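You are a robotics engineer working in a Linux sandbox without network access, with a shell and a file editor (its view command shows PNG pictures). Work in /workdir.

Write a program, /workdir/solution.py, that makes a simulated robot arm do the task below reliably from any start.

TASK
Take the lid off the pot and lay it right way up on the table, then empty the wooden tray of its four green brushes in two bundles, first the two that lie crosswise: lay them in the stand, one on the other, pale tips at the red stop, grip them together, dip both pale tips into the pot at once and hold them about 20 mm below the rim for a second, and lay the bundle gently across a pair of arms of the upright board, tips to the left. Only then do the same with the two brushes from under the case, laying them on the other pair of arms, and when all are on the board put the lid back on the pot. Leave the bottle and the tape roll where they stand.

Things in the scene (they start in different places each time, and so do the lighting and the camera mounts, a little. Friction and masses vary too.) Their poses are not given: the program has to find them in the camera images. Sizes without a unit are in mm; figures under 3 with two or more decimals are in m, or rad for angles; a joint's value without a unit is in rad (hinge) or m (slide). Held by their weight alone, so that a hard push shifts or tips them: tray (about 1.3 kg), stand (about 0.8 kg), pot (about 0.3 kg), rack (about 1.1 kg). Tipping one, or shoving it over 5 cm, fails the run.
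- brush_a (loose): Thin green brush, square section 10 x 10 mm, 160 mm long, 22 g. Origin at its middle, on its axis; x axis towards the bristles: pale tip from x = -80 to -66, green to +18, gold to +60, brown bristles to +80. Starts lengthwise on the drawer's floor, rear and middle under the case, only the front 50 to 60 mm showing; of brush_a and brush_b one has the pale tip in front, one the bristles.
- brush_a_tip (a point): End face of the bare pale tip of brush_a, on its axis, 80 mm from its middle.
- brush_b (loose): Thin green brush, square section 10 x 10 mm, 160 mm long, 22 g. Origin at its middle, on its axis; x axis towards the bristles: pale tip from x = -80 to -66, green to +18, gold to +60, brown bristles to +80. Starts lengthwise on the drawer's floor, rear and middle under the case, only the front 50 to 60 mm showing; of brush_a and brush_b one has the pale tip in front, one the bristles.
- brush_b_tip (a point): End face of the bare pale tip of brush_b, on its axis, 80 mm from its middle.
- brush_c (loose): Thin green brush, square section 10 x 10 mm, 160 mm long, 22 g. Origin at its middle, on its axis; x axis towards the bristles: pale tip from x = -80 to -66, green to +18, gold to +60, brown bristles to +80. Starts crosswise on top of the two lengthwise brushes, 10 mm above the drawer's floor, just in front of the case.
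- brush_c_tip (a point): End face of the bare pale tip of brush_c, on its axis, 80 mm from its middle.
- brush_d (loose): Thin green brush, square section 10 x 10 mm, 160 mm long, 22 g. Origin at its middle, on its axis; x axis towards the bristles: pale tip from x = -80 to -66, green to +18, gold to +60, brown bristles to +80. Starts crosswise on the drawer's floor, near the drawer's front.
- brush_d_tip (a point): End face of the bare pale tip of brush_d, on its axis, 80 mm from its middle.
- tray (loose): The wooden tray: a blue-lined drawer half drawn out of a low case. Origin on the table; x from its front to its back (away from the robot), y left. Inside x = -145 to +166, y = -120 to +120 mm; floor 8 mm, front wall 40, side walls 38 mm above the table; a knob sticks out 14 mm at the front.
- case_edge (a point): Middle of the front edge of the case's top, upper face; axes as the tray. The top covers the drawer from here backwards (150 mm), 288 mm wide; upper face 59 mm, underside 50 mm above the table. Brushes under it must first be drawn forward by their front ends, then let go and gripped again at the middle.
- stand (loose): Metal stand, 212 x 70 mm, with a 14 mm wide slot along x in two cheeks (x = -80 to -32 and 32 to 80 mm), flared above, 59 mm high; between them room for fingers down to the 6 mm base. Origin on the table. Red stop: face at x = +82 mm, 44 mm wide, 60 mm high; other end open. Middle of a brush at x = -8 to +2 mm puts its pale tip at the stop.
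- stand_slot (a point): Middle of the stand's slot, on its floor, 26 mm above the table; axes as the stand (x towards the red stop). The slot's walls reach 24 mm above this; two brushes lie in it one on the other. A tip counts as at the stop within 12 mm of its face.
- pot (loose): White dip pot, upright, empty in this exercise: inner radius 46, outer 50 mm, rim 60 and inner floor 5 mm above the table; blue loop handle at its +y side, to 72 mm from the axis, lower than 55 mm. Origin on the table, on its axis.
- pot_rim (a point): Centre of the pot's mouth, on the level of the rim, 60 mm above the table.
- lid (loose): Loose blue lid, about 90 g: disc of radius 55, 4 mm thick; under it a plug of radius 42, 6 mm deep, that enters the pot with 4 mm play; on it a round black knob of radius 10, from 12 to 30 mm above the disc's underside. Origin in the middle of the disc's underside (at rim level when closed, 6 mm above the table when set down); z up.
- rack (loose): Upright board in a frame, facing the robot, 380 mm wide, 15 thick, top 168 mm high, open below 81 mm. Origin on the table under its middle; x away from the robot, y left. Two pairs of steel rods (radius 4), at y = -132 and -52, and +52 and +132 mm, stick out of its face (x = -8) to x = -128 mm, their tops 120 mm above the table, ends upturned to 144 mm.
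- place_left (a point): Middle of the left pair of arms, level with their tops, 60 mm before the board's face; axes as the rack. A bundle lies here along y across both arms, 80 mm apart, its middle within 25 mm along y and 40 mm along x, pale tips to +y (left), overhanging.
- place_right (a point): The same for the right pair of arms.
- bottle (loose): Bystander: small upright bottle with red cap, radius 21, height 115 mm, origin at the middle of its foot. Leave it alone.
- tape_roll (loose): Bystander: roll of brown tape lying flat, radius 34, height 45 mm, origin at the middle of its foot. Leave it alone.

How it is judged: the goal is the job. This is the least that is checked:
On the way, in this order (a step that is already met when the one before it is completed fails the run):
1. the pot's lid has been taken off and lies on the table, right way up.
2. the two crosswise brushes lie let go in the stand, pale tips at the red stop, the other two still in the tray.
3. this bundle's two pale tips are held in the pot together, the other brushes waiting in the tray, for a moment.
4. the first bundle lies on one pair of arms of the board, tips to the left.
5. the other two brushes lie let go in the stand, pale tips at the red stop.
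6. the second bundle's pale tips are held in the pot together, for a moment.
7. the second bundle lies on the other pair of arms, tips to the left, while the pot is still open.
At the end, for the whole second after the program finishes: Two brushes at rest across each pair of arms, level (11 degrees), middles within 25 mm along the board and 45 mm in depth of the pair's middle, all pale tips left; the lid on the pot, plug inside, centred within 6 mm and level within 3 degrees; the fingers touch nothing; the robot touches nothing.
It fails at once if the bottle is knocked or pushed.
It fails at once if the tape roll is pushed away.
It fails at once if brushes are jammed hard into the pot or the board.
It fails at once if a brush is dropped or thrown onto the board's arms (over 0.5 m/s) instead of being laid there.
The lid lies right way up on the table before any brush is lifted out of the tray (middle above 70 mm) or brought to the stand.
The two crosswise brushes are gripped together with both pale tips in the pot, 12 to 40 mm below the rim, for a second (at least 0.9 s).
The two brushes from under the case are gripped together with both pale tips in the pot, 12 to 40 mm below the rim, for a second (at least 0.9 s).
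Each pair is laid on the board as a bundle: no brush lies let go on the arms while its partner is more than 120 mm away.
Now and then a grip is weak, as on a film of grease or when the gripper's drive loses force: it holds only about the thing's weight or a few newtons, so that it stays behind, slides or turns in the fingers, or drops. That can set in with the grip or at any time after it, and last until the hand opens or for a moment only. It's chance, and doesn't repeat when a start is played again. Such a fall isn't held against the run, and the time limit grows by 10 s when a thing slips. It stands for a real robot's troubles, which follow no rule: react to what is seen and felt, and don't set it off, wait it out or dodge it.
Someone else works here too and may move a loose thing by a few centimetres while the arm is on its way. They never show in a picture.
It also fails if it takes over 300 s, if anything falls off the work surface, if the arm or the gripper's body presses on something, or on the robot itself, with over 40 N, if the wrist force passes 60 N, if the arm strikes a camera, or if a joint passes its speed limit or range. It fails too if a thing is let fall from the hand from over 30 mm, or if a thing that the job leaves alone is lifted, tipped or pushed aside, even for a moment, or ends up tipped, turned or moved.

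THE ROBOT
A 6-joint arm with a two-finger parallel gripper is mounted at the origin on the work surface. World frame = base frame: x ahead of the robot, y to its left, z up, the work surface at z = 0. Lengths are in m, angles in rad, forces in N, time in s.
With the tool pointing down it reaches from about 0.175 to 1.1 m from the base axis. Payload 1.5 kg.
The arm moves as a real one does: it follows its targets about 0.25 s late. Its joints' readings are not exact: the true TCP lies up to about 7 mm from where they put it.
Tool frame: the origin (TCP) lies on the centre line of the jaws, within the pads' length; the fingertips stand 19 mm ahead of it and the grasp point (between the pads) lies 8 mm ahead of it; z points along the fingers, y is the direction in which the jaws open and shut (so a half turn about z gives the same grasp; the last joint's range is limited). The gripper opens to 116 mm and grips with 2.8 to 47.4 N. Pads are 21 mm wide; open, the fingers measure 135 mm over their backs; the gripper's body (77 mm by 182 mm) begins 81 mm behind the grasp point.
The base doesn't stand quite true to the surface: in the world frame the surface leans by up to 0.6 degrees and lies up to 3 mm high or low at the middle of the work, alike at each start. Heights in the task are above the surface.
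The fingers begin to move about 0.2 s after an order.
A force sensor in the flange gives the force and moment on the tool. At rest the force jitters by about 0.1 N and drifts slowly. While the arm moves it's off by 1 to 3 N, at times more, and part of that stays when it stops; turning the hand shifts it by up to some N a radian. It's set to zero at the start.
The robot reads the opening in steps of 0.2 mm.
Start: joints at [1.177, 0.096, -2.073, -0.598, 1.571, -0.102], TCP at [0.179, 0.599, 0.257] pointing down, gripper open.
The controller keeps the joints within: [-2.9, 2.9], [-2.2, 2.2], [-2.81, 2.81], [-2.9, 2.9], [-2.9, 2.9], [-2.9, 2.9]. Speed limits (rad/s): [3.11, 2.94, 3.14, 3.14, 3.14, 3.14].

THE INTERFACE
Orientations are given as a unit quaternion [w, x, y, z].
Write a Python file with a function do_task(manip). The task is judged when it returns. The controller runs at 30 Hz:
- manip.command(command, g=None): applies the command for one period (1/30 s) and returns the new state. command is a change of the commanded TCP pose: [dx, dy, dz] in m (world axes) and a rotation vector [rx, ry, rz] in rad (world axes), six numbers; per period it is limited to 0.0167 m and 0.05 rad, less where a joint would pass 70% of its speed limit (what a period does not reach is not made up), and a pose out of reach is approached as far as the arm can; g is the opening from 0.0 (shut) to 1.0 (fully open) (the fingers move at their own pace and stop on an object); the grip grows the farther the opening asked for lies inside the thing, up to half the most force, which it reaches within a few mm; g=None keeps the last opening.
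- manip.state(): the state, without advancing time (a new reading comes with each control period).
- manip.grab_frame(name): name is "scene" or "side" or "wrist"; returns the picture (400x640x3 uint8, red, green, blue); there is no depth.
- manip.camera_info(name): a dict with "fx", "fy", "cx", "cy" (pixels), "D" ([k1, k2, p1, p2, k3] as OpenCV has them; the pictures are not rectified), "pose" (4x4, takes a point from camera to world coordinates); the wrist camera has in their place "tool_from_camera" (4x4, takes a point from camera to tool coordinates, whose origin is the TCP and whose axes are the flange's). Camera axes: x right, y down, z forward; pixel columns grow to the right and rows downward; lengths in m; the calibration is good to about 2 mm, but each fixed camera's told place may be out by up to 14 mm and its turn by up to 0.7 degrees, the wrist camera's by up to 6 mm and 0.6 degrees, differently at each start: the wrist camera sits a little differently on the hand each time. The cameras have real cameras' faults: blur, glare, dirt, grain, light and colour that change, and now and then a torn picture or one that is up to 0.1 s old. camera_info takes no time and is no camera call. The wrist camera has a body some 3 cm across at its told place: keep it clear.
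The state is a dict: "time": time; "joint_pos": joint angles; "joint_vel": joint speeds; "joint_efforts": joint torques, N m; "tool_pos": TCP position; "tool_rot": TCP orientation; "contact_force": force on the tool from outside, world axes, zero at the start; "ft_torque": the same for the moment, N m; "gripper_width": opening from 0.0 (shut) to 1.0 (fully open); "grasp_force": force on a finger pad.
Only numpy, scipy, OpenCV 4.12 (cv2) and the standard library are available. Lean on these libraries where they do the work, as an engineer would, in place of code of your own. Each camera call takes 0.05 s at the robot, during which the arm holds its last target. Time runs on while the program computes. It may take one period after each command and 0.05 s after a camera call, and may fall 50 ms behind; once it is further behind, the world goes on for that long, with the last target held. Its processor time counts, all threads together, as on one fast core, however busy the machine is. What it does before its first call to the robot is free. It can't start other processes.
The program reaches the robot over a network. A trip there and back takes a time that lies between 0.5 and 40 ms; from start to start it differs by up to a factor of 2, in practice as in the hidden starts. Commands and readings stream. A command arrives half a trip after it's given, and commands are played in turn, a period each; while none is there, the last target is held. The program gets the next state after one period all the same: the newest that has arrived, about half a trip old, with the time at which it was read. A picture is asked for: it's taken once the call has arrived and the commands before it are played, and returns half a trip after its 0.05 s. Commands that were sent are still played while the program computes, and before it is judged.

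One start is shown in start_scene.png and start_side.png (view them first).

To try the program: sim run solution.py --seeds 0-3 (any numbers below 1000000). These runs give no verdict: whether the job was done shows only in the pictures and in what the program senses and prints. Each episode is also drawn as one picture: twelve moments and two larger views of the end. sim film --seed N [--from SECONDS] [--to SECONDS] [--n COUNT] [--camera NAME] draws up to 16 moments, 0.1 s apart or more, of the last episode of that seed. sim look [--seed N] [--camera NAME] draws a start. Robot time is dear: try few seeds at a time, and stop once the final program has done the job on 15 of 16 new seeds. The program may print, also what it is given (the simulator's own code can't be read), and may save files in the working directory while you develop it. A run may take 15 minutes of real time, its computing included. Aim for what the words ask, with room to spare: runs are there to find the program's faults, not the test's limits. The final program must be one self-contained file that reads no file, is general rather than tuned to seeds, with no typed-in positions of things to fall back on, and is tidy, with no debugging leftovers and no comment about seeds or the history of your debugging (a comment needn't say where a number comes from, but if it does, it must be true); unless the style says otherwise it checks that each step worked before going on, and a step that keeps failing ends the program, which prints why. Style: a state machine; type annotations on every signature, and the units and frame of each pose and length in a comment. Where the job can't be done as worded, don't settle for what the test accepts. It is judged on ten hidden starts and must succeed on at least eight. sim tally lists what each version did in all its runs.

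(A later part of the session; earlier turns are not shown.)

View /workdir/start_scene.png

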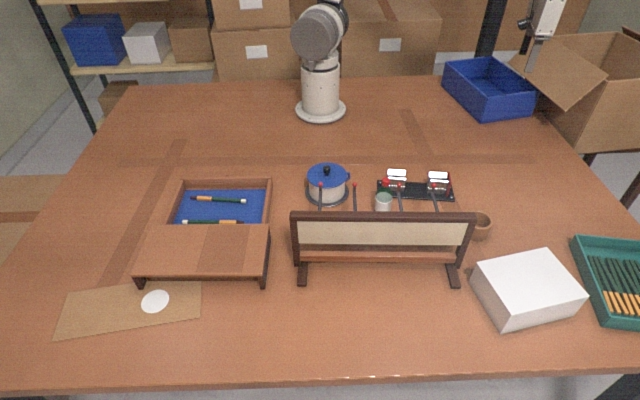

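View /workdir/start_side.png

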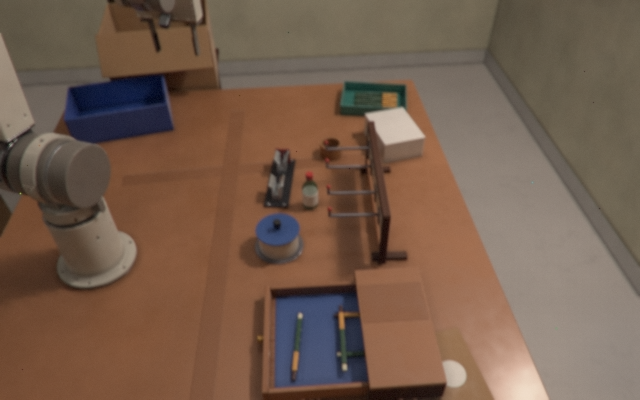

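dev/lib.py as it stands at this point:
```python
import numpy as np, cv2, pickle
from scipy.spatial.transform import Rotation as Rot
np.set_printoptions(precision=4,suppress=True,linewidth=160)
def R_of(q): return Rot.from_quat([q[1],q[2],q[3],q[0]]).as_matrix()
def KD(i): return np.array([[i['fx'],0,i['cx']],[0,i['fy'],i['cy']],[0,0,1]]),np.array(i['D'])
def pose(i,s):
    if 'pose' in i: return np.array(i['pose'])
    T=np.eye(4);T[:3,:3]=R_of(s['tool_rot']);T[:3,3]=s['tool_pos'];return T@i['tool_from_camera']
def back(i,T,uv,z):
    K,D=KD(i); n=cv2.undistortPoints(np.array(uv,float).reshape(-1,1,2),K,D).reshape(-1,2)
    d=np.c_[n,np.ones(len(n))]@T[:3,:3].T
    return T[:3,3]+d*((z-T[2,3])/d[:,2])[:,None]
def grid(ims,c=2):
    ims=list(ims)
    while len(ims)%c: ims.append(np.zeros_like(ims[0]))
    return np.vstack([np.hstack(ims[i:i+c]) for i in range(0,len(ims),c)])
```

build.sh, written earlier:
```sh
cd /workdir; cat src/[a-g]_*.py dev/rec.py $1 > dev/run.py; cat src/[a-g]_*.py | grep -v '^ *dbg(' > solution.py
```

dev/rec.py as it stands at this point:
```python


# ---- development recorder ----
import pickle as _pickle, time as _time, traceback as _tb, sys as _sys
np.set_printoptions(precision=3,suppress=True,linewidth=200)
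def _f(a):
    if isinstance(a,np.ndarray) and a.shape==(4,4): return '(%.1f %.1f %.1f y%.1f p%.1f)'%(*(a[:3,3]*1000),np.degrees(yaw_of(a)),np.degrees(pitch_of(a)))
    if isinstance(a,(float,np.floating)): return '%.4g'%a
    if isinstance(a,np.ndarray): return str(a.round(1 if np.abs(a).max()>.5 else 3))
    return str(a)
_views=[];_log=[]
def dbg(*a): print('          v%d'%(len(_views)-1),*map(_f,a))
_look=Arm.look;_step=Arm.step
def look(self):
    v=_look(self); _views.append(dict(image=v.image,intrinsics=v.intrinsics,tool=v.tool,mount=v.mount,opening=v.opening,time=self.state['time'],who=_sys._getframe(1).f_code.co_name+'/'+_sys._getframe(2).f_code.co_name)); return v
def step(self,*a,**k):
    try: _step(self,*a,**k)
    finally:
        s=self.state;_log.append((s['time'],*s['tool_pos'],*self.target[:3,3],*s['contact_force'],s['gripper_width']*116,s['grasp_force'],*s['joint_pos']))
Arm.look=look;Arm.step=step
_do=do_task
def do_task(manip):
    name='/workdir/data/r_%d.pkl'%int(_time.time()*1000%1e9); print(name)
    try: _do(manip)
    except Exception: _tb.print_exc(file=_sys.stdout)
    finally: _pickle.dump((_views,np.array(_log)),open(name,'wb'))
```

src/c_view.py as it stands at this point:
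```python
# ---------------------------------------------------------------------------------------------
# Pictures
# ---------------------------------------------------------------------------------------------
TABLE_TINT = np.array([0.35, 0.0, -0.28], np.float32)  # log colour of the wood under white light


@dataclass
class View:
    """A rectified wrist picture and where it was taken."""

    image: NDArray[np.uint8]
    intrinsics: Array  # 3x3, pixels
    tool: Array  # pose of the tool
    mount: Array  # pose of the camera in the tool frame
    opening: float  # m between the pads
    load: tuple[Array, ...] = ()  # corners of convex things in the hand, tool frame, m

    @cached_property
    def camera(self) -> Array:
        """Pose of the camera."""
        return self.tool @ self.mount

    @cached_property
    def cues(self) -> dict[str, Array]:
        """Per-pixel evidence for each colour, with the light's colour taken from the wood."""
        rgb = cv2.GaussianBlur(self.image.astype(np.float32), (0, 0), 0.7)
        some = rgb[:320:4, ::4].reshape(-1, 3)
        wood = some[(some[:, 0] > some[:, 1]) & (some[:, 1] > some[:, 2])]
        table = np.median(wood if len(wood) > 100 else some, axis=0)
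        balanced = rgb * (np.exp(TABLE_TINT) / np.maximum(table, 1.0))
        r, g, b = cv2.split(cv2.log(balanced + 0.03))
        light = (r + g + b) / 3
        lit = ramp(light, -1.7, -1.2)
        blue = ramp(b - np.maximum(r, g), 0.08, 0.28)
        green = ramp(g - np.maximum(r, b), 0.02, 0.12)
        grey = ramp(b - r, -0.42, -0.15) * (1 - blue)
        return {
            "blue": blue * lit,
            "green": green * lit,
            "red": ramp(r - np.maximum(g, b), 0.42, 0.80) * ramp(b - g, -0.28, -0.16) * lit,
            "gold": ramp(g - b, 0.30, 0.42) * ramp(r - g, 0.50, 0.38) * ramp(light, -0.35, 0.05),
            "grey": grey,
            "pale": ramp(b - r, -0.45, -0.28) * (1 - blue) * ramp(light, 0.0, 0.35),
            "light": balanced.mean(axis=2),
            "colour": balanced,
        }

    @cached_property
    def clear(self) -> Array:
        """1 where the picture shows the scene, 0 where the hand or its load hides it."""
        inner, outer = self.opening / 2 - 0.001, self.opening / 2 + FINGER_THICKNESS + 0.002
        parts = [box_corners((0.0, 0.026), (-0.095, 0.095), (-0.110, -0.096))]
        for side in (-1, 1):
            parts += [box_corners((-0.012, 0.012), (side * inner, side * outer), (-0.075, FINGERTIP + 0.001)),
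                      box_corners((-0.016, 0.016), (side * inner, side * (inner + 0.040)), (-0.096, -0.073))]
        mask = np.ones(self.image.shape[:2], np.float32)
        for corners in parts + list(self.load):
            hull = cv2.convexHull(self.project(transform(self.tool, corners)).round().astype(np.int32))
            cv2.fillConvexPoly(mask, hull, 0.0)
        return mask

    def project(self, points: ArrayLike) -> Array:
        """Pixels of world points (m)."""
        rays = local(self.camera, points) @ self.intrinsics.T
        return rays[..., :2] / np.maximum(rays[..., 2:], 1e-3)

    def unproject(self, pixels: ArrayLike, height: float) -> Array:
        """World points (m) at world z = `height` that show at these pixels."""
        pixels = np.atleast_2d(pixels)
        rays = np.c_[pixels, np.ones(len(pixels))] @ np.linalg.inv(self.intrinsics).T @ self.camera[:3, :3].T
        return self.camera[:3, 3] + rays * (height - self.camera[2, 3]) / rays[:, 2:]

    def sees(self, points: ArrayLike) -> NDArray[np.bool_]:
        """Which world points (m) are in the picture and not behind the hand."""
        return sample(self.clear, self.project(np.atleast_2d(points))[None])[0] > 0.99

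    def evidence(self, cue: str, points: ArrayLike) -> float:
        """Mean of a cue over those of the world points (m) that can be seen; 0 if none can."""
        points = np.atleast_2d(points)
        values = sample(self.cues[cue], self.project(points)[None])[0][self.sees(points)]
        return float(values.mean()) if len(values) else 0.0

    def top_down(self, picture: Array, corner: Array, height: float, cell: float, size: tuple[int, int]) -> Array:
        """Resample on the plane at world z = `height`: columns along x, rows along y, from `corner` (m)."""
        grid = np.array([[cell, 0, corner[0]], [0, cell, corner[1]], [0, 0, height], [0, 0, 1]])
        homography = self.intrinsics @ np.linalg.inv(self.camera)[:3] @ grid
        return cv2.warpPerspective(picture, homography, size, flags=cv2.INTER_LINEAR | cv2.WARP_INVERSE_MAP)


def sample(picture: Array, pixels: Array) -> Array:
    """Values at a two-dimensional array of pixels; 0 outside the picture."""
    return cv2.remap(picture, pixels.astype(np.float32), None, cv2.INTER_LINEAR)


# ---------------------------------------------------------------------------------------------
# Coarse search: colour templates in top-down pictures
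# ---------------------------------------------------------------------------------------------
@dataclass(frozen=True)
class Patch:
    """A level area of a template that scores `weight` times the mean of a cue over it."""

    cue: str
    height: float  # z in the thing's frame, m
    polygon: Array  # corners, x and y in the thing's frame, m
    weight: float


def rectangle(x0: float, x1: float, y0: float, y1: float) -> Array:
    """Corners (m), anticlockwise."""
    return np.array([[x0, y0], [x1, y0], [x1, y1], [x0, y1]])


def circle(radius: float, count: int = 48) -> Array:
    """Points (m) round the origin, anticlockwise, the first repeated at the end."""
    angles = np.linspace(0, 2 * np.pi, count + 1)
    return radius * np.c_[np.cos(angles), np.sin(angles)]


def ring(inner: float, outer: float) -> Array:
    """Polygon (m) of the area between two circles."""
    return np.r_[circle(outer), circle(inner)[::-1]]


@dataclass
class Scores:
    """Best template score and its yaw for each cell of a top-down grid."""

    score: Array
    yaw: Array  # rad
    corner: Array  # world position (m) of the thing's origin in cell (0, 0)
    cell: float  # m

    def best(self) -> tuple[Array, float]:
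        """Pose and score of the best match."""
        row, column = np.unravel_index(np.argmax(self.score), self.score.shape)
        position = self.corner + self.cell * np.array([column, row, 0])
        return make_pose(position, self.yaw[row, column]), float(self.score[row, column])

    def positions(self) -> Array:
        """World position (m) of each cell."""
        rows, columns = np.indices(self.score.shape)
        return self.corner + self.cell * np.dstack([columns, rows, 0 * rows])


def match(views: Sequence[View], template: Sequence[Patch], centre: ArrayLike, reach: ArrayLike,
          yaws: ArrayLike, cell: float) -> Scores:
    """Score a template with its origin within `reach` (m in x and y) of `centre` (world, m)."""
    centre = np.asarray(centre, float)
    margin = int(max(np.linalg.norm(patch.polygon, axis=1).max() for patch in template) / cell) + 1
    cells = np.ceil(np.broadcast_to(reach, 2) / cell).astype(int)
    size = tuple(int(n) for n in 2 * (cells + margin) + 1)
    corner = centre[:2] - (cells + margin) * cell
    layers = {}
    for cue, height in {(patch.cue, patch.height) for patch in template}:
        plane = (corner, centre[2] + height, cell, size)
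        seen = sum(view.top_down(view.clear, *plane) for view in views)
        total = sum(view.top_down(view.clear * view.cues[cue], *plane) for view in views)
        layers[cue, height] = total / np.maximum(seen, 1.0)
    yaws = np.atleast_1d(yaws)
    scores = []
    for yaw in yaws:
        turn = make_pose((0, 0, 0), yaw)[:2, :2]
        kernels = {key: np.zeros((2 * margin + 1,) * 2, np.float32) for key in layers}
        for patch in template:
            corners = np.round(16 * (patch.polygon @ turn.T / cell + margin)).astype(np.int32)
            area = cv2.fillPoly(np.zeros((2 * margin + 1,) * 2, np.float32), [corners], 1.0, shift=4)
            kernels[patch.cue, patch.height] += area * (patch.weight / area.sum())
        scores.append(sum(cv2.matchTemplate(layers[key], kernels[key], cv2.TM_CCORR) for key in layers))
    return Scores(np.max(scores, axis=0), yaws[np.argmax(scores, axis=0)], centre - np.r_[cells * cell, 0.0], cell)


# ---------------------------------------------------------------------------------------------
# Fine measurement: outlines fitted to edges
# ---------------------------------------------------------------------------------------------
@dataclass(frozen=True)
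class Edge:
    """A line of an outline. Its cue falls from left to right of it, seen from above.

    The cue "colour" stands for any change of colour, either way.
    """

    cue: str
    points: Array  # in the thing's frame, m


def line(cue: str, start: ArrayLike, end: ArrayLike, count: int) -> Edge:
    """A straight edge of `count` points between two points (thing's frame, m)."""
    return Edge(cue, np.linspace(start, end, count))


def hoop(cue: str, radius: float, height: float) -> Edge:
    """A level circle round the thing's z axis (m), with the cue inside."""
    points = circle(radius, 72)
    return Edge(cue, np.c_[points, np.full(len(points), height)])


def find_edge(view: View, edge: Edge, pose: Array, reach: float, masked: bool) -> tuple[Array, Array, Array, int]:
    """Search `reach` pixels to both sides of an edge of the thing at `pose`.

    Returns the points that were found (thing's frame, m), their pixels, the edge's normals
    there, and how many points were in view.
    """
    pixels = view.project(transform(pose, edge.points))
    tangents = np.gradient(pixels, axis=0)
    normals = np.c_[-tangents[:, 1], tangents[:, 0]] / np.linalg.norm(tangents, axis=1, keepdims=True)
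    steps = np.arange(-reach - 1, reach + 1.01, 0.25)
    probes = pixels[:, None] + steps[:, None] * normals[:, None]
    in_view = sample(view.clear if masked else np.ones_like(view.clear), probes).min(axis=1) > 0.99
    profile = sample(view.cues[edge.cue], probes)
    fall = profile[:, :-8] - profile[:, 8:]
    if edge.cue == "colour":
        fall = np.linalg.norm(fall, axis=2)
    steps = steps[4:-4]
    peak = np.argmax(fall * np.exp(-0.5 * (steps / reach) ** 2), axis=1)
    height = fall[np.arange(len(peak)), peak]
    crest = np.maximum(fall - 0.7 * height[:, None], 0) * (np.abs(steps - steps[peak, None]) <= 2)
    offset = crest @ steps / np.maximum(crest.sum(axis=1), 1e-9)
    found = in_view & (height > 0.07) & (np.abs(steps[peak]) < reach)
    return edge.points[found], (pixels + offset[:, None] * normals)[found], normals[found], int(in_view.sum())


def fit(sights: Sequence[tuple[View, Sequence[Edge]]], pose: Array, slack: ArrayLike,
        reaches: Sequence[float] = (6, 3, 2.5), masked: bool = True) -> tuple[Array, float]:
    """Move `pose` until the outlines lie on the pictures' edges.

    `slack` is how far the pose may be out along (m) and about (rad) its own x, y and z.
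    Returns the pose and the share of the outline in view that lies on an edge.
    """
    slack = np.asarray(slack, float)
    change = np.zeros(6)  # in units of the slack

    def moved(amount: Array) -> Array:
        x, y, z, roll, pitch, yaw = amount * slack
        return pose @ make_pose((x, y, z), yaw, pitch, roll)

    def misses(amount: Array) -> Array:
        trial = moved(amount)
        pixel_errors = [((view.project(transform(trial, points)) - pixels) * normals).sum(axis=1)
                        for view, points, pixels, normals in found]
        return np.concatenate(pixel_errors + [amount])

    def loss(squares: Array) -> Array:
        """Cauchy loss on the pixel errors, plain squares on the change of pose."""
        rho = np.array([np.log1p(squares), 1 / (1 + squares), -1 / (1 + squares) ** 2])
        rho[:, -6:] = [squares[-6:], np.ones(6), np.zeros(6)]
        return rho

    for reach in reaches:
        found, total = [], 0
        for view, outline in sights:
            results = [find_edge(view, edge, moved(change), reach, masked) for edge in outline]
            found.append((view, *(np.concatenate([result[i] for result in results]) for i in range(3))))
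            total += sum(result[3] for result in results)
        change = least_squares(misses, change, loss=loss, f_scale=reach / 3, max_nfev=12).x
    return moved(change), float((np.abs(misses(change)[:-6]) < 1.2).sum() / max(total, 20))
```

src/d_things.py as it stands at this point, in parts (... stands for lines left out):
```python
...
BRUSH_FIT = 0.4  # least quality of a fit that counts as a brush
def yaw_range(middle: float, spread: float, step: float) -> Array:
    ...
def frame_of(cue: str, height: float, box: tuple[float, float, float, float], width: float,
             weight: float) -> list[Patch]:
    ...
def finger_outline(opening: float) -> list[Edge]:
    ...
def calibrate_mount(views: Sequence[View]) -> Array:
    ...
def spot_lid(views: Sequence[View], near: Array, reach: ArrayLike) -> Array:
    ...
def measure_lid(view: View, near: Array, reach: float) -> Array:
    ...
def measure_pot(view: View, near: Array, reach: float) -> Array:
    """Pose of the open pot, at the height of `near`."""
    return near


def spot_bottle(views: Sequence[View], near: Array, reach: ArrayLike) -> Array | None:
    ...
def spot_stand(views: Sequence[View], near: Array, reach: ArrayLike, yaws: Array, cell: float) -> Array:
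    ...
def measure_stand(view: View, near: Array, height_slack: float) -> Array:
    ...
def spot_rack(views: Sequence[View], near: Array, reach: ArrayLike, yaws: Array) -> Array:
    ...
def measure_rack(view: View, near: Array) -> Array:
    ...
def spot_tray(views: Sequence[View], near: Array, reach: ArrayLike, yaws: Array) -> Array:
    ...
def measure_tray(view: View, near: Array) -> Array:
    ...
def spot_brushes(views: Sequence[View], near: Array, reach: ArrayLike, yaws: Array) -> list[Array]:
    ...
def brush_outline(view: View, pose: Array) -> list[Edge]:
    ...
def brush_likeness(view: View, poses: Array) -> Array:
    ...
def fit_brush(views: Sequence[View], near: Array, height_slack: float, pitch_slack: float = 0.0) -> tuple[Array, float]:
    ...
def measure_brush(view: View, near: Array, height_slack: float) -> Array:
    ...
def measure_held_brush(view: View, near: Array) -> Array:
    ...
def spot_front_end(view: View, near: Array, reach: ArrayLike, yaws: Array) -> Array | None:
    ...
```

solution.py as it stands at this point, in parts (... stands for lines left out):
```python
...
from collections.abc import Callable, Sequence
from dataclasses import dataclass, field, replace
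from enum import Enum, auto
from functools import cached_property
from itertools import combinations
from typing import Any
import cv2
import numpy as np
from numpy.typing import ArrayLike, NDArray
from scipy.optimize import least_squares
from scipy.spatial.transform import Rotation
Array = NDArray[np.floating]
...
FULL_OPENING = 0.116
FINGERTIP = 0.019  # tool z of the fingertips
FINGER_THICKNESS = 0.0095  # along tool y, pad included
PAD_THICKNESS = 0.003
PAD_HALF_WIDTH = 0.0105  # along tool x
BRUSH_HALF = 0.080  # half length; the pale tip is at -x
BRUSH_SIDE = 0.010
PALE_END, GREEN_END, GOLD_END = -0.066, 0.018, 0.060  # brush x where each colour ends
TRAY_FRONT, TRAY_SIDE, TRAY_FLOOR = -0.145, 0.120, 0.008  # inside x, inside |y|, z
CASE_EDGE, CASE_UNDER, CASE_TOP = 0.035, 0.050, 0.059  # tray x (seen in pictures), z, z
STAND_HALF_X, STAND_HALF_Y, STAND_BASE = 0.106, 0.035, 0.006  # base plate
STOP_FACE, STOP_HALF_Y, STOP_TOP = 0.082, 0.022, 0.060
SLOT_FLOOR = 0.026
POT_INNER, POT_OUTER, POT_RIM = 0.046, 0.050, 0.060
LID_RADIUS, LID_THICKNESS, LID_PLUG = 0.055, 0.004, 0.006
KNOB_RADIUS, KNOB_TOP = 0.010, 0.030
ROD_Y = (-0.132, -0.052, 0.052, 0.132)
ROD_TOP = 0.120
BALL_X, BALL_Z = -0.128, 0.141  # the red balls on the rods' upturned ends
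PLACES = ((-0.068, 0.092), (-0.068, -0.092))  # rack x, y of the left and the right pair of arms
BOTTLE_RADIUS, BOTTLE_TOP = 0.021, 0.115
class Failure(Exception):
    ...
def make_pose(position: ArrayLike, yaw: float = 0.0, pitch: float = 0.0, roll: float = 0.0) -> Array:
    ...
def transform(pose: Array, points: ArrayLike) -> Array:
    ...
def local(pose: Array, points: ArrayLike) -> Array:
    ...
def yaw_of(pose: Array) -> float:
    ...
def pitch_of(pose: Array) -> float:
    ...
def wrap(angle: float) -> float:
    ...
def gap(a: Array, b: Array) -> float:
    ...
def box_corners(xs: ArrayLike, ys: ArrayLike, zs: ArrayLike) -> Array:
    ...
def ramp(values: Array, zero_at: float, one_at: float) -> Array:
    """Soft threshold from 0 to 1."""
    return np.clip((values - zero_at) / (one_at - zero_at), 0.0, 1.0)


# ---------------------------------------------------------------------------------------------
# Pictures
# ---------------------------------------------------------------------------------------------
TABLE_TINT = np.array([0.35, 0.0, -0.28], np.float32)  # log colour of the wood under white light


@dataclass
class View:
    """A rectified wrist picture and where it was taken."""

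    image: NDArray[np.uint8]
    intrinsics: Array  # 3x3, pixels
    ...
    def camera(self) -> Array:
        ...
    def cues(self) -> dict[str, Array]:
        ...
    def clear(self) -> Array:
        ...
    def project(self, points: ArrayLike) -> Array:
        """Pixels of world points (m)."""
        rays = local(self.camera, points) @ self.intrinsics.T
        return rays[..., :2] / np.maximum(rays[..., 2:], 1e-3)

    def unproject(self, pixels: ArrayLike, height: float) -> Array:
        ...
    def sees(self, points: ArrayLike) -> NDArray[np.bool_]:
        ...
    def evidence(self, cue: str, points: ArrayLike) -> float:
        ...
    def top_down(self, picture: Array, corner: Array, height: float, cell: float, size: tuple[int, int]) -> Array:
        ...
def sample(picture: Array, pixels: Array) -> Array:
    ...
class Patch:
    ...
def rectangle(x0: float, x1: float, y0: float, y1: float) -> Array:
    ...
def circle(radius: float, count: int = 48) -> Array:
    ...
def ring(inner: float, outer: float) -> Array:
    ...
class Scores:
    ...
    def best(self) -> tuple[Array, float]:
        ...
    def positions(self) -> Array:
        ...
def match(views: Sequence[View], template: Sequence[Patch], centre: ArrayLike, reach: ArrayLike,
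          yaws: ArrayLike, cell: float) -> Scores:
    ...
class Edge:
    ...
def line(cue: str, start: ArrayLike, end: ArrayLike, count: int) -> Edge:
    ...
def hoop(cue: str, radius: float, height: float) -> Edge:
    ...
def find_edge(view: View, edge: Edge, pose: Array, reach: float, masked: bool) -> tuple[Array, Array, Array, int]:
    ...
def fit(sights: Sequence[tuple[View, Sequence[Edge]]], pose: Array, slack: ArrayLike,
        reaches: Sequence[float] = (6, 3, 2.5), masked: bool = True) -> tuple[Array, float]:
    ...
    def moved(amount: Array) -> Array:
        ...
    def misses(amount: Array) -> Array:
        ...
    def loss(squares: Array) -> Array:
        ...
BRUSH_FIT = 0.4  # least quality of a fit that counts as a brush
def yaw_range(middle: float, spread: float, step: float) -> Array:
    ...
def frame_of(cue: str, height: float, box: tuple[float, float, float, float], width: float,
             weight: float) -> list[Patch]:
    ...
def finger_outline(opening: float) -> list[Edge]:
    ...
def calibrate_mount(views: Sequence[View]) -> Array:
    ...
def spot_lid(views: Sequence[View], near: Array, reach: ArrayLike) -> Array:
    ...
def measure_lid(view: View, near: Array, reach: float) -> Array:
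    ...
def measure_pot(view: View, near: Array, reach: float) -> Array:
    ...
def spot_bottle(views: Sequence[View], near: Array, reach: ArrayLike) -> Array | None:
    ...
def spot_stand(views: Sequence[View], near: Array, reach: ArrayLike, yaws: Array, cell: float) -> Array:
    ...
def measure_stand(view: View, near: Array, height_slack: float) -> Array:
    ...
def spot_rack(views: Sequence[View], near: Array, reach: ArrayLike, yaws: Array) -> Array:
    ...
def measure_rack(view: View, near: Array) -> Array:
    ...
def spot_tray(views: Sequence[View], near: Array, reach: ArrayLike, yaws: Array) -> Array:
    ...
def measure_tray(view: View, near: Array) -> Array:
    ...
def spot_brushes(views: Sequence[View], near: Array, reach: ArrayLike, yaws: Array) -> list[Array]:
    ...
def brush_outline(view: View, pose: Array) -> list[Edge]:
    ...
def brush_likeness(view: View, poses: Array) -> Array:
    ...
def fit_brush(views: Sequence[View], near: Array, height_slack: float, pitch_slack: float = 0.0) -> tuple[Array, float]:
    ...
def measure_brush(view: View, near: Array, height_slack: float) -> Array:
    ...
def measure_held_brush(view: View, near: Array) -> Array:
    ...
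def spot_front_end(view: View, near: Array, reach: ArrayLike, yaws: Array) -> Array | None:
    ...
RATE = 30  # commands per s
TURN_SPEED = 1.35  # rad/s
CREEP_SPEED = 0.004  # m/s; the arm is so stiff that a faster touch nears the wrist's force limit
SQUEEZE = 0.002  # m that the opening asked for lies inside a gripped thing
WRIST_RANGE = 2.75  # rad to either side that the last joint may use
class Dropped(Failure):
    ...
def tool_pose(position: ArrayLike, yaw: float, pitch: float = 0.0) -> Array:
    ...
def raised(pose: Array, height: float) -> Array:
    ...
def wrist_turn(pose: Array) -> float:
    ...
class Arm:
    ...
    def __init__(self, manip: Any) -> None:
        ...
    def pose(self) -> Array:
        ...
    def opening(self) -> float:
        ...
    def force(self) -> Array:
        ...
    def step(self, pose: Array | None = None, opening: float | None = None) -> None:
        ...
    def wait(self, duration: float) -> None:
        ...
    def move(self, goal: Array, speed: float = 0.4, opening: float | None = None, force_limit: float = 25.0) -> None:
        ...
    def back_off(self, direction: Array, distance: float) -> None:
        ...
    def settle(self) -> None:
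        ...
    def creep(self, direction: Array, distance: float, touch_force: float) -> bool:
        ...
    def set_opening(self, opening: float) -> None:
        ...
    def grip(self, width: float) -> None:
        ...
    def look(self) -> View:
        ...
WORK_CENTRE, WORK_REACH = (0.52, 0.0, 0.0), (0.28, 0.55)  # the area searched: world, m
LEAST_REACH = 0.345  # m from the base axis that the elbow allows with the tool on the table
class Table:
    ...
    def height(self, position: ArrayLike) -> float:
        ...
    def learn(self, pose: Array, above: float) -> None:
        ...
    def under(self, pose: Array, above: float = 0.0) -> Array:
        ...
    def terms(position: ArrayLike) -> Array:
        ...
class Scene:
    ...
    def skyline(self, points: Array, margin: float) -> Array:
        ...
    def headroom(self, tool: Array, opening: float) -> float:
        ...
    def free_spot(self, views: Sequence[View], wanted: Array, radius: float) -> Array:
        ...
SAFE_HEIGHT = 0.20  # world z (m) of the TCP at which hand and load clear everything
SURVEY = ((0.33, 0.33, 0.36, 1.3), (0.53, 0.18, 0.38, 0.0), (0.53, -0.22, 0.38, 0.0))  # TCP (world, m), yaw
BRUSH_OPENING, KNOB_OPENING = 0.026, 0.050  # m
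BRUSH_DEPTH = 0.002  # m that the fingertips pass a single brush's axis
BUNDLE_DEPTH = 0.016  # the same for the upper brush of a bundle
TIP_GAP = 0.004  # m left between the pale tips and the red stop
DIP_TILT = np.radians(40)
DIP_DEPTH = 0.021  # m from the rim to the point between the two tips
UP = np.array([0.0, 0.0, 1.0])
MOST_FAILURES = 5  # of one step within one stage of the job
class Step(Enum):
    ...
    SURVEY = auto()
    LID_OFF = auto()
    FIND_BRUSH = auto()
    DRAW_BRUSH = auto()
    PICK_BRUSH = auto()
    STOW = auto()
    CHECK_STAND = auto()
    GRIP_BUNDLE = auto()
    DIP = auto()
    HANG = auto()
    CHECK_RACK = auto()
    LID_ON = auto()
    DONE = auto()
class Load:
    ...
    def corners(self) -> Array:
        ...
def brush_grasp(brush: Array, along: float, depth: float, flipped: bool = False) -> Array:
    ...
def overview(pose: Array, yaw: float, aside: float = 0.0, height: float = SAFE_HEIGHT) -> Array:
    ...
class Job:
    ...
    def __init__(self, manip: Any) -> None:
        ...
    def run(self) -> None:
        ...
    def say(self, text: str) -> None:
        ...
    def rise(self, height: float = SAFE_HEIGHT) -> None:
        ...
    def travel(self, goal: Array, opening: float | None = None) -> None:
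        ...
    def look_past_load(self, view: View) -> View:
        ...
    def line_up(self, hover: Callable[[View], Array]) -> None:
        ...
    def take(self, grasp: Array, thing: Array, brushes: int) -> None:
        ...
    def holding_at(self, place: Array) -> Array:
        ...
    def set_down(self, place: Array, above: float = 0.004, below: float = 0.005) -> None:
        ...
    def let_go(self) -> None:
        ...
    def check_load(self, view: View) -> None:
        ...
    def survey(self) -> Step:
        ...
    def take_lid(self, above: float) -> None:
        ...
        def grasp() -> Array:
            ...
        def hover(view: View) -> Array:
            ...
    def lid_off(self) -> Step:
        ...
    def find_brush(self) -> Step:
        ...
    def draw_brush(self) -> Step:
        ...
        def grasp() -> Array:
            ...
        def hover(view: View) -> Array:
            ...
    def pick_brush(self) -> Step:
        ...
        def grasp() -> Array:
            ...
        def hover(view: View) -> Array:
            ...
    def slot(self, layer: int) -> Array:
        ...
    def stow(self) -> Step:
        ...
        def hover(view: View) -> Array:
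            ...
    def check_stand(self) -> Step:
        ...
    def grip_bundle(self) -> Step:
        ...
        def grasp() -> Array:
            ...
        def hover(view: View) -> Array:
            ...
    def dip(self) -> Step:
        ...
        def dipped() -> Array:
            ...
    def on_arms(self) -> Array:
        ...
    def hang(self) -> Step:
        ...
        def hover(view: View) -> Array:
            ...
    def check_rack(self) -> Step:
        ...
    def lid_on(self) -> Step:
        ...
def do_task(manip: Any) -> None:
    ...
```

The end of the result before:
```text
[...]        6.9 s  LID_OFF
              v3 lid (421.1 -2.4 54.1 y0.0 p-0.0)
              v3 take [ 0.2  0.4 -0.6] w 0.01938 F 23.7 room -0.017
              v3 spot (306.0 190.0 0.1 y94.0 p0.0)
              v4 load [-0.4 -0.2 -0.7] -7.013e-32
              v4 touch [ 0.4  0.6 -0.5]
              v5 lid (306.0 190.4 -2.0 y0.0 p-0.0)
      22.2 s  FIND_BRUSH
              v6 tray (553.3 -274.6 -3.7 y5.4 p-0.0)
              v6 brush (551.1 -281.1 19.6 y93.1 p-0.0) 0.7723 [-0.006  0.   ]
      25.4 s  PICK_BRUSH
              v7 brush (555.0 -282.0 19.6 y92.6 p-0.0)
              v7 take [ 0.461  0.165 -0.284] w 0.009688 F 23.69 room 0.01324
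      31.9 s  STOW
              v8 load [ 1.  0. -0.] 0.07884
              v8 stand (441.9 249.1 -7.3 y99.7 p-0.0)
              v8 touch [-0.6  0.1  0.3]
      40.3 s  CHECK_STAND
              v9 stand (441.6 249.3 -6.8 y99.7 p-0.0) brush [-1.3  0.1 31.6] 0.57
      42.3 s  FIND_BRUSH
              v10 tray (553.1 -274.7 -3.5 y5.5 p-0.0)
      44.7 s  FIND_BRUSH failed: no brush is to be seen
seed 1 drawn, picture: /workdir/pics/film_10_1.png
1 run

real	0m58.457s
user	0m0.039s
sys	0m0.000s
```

```bash
cd /workdir && cat > dev/ld.py <<'EOF'
import sys,glob,time,os;sys.path.insert(0,'dev')
import lib,pickle
exec(''.join(open(f).read() for f in sorted(glob.glob('src/[a-g]_*.py'))))
def dbg(*a): pass
def f(P): return '(%.1f %.1f %.1f y%.1f p%.1f)'%(*(P[:3,3]*1000),np.degrees(yaw_of(P)),np.degrees(pitch_of(P)))
def runs(): return sorted(glob.glob('data/r_*'),key=os.path.getmtime)
def load(n=-1):
    name=runs()[n] if isinstance(n,int) and n<1000 else glob.glob(f'data/r_*{n}.pkl')[0]
    V,L=pickle.load(open(name,'rb'))
    out=[]
    for v in V:
        w=View(v['image'],v['intrinsics'],v['tool'],V[-1]['mount'],v['opening']); w.who=v['who']; w.time=v['time']; out.append(w)
    return out,L
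def show(ims,name='t',c=2):
    o=[]
    for im in ims:
        if isinstance(im,View): im=im.image
        if im.dtype!=np.uint8: im=(np.clip(im,0,1)*255).astype(np.uint8)
        if im.ndim==2: im=np.dstack([im]*3)
        o.append(im[...,::-1])
    cv2.imwrite(f'pics/{name}.png',lib.grid(o,c))
def cue(v,names=('gold','green','blue')): return np.dstack([v.cues[n] for n in names])*(.4+.6*v.clear[...,None])+.2*(1-v.clear[...,None])
EOF
python3 -c "
exec(open('dev/ld.py').read())
V,L=load()
show([V[6],cue(V[6]),V[7],V[8],V[9],cue(V[9]),V[4],V[5]])
"
```

View /workdir/pics/t.png

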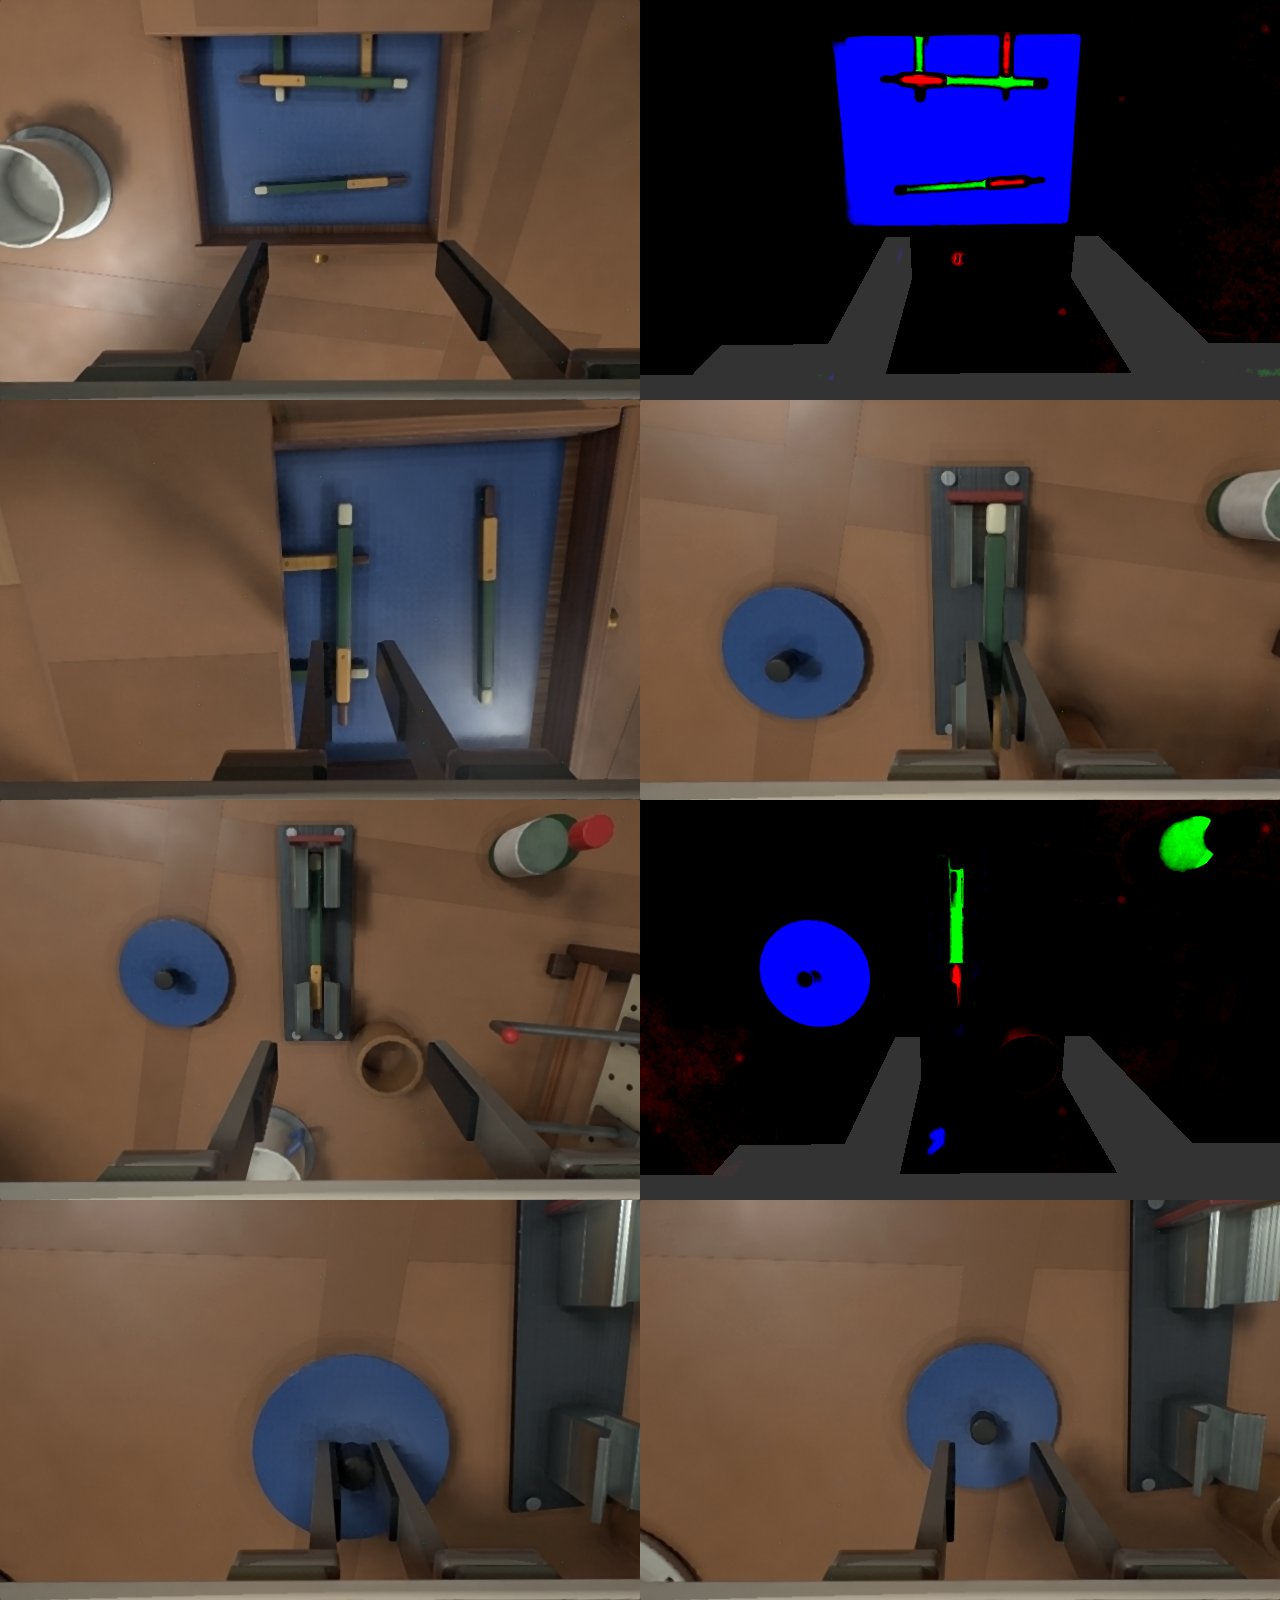

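```bash
cd /workdir && python3 - <<'EOF'
s=open('src/c_view.py').read()
old=s[s.index("        green = ramp(g - np"):s.index('            "light": balanced')]
new='''        bright = ramp(light - cv2.blur(light, (41, 41)), 0.02, 0.18)
        return {
            "blue": blue * lit,
            "green": ramp(g - (r + b) / 2, 0.0, 0.14) * ramp(r - g, 0.22, 0.05) * lit,
            "red": ramp(r - np.maximum(g, b), 0.42, 0.80) * ramp(b - g, -0.28, -0.16) * lit,
            "gold": ramp(g - b, 0.08, 0.28) * ramp(r - g, 0.50, 0.38) * ramp(r - g, -0.05, 0.08) * bright,
            "grey": ramp(b - r, -0.42, -0.15) * (1 - blue),
            "pale": ramp(b - r, -0.55, -0.35) * bright,
'''
s=s.replace(old,new)
open('src/c_view.py','w').write(s)
s=open('src/d_things.py').read()
s=s.replace('''    return near
''','''    template = [Patch("pale", POT_RIM, ring(POT_INNER, POT_OUTER), 1.0),
                Patch("pale", POT_RIM, ring(POT_OUTER + 0.002, POT_OUTER + 0.006), -0.5),
                Patch("grey", POT_RIM, circle(POT_OUTER), 0.5),
                Patch("grey", POT_RIM, ring(POT_OUTER + 0.003, POT_OUTER + 0.015), -0.3)]
    pose, score = match([view], template, near[:3, 3], reach, 0.0, 0.001).best()
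    inner = hoop("light", POT_INNER, POT_RIM)
    outline = [hoop("light", POT_OUTER, POT_RIM), replace(inner, points=inner.points[::-1])]
    pose, share = fit([(view, outline)], pose, (0.003, 0.003, 0, 0, 0, 0), (4, 2.5, 2.5))
    dbg('pot', pose, score, share, (pose-near)[:3,3]*1000)
    return pose
''')
open('src/d_things.py','w').write(s)
EOF
cat >> dev/ld.py <<'EOF'
def probes():
    D=[pickle.load(open(f,'rb')) for f in sorted(glob.glob('data/p3_*'))]
    def mk(d,k,mount=None):
        i=d[0]['wrist'];K,Dd=lib.KD(i);f=d[1][k];s=f[2]
        T=np.eye(4);T[:3,:3]=lib.R_of(s['tool_rot']);T[:3,3]=s['tool_pos']
        return View(cv2.undistort(cv2.medianBlur(f[1],3),K,Dd),K,T,i['tool_from_camera'] if mount is None else mount,s['gripper_width']*.116)
    out=[]
    for d in D:
        m=calibrate_mount([mk(d,k) for k in (1,3,4)]); out.append([mk(d,k,m) for k in range(9)])
    return out
EOF
python3 -c "
exec(open('dev/ld.py').read())
V,L=load();P=probes()
for v in [V[6],V[10]]+[p[5] for p in P]+[p[4] for p in P]:
    print([(f(b),round(q,2)) for b,q in [fit_brush([v],r,.008) for r in spot_brushes([v],make_pose((.5,-.3,.014)),.15,yaw_range(0,180,4))]])
n=('gold','green','pale')
show([cue(v,n) for v in (V[6],V[7],V[8],V[9],P[2][4],P[4][5])])
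"; sh dev/build.sh; sim run dev/run.py --seeds 1
```

View /workdir/pics/t.png

```text
[('(553.1 -281.0 19.8 y93.6 p-0.0)', 0.95), ('(451.6 -296.3 10.1 y-80.5 p0.0)', 0.95)]
[('(451.7 -296.4 9.9 y-80.7 p0.0)', 0.95)]
[('(571.3 -276.4 19.6 y84.8 p-0.0)', 0.86), ('(468.4 -270.4 12.3 y-93.1 p0.0)', 0.99), ('(621.5 -335.9 14.9 y-8.1 p0.0)', 0.37)]
[('(527.5 -307.3 19.2 y89.1 p-0.0)', 0.94), ('(429.8 -304.5 10.0 y-96.4 p0.0)', 0.93)]
[('(576.3 -289.6 18.4 y86.8 p-0.0)', 0.96), ('(481.6 -302.3 8.9 y-94.0 p0.0)', 0.97)]
[('(536.2 -312.9 19.1 y86.9 p-0.0)', 0.92), ('(441.2 -303.4 9.7 y-98.2 p0.0)', 0.9)]
[('(554.6 -300.7 18.8 y85.9 p-0.0)', 0.91), ('(448.3 -288.8 9.1 y-90.7 p0.0)', 0.96)]
[('(557.3 -281.6 17.7 y87.8 p-0.0)', 0.96), ('(463.4 -267.9 14.5 y-97.6 p0.0)', 0.99)]
[('(569.3 -277.2 19.6 y86.1 p-0.0)', 0.9), ('(468.1 -271.2 10.0 y-92.0 p0.0)', 0.81)]
[('(525.4 -307.6 19.7 y89.2 p-0.0)', 0.94), ('(428.8 -304.4 10.5 y-96.9 p0.0)', 0.91)]
[('(575.1 -291.0 17.7 y87.4 p-0.0)', 0.89), ('(482.3 -302.2 12.0 y-94.1 p0.0)', 0.82)]
[('(534.6 -314.8 17.4 y87.0 p-0.0)', 0.77), ('(440.6 -304.8 9.2 y-98.4 p0.0)', 0.74)]
[('(552.6 -301.8 16.1 y85.8 p-0.0)', 0.89), ('(446.7 -289.2 8.6 y-90.6 p0.0)', 0.64)]
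[('(552.1 -281.9 20.3 y86.3 p-0.0)', 0.96), ('(460.7 -268.2 10.5 y-98.2 p0.0)', 0.95)]
seed 1: ran (58.68 s, 0.89 s of it while the program computed)
  peaks (forces smoothed over 0.04 s; joint_speed as a share of its limit): {'wrist_N': 6.59, 'joint_speed': 0.46}
  printed:
    /workdir/data/r_219532639.pkl
       0.0 s  SURVEY
              v2 scene (552.0 -276.0 0.0 y5.0 p-0.0) (444.0 252.0 0.0 y100.0 p-0.0) (420.0 0.0 0.0 y0.0 p-0.0) (716.7 101.9 0.0 y4.0 p-0.0) (606.0 360.0 0.0 y0.0 p-0.0)
       6.9 s  LID_OFF
              v3 lid (421.2 -2.4 54.1 y0.0 p-0.0)
              v3 take [ 0.2  0.4 -0.6] w 0.01938 F 23.7 room -0.017
              v3 spot (306.0 190.0 0.1 y94.0 p0.0)
              v4 load [-0.4 -0.2 -0.7] -7.013e-32
              v4 touch [ 0.5  0.6 -0.5]
              v5 lid (306.2 190.4 -2.1 y0.0 p-0.0)
      22.2 s  FIND_BRUSH
              v6 tray (553.3 -274.6 -3.7 y5.4 p-0.0)
              v6 brush (553.2 -281.0 19.9 y93.7 p-0.0) 0.9483 [-0.003  0.002]
              v6 brush (451.5 -296.3 9.4 y-80.5 p0.0) 0.9452 [-0.109 -0.098]
      25.3 s  PICK_BRUSH
              v7 brush (553.2 -282.2 19.9 y93.1 p-0.0)
              v7 take [-0.1  0.5 -0.2] w 0.009688 F 23.69 room 0.01353
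      31.8 s  STOW
              v8 load [ 1.3  0.  -0. ] 0.4007
              v8 stand (441.8 249.0 -7.5 y99.7 p-0.0)
              v8 touch [-0.6  0.1  0.8]
      40.1 s  CHECK_STAND
              v9 stand (442.0 249.5 -6.0 y99.7 p-0.0) brush [-2.1  1.5 30.1] 0.2635
      42.1 s  FIND_BRUSH
              v10 tray (552.9 -274.7 -3.1 y5.5 p-0.0)
              v10 brush (451.5 -296.4 9.9 y-80.9 p0.0) 0.9566 [-0.108 -0.098]
      44.6 s  PICK_BRUSH
              v11 brush (451.8 -297.7 9.9 y-82.6 p0.0)
              v11 take [ 0.1  0.3 -0.6] w 0.009688 F 23.7 room 0.002941
      51.2 s  STOW
              v12 load [-0.3  0.  -0.6] -65.37
              v12 stand (443.0 247.4 -6.6 y99.7 p-0.0)
              v13 load [-7.2  0.  19.5] -69.8
      57.3 s  STOW failed: the stand is not to be seen
seed 1 drawn, picture: /workdir/pics/film_11_1.png
1 run
```

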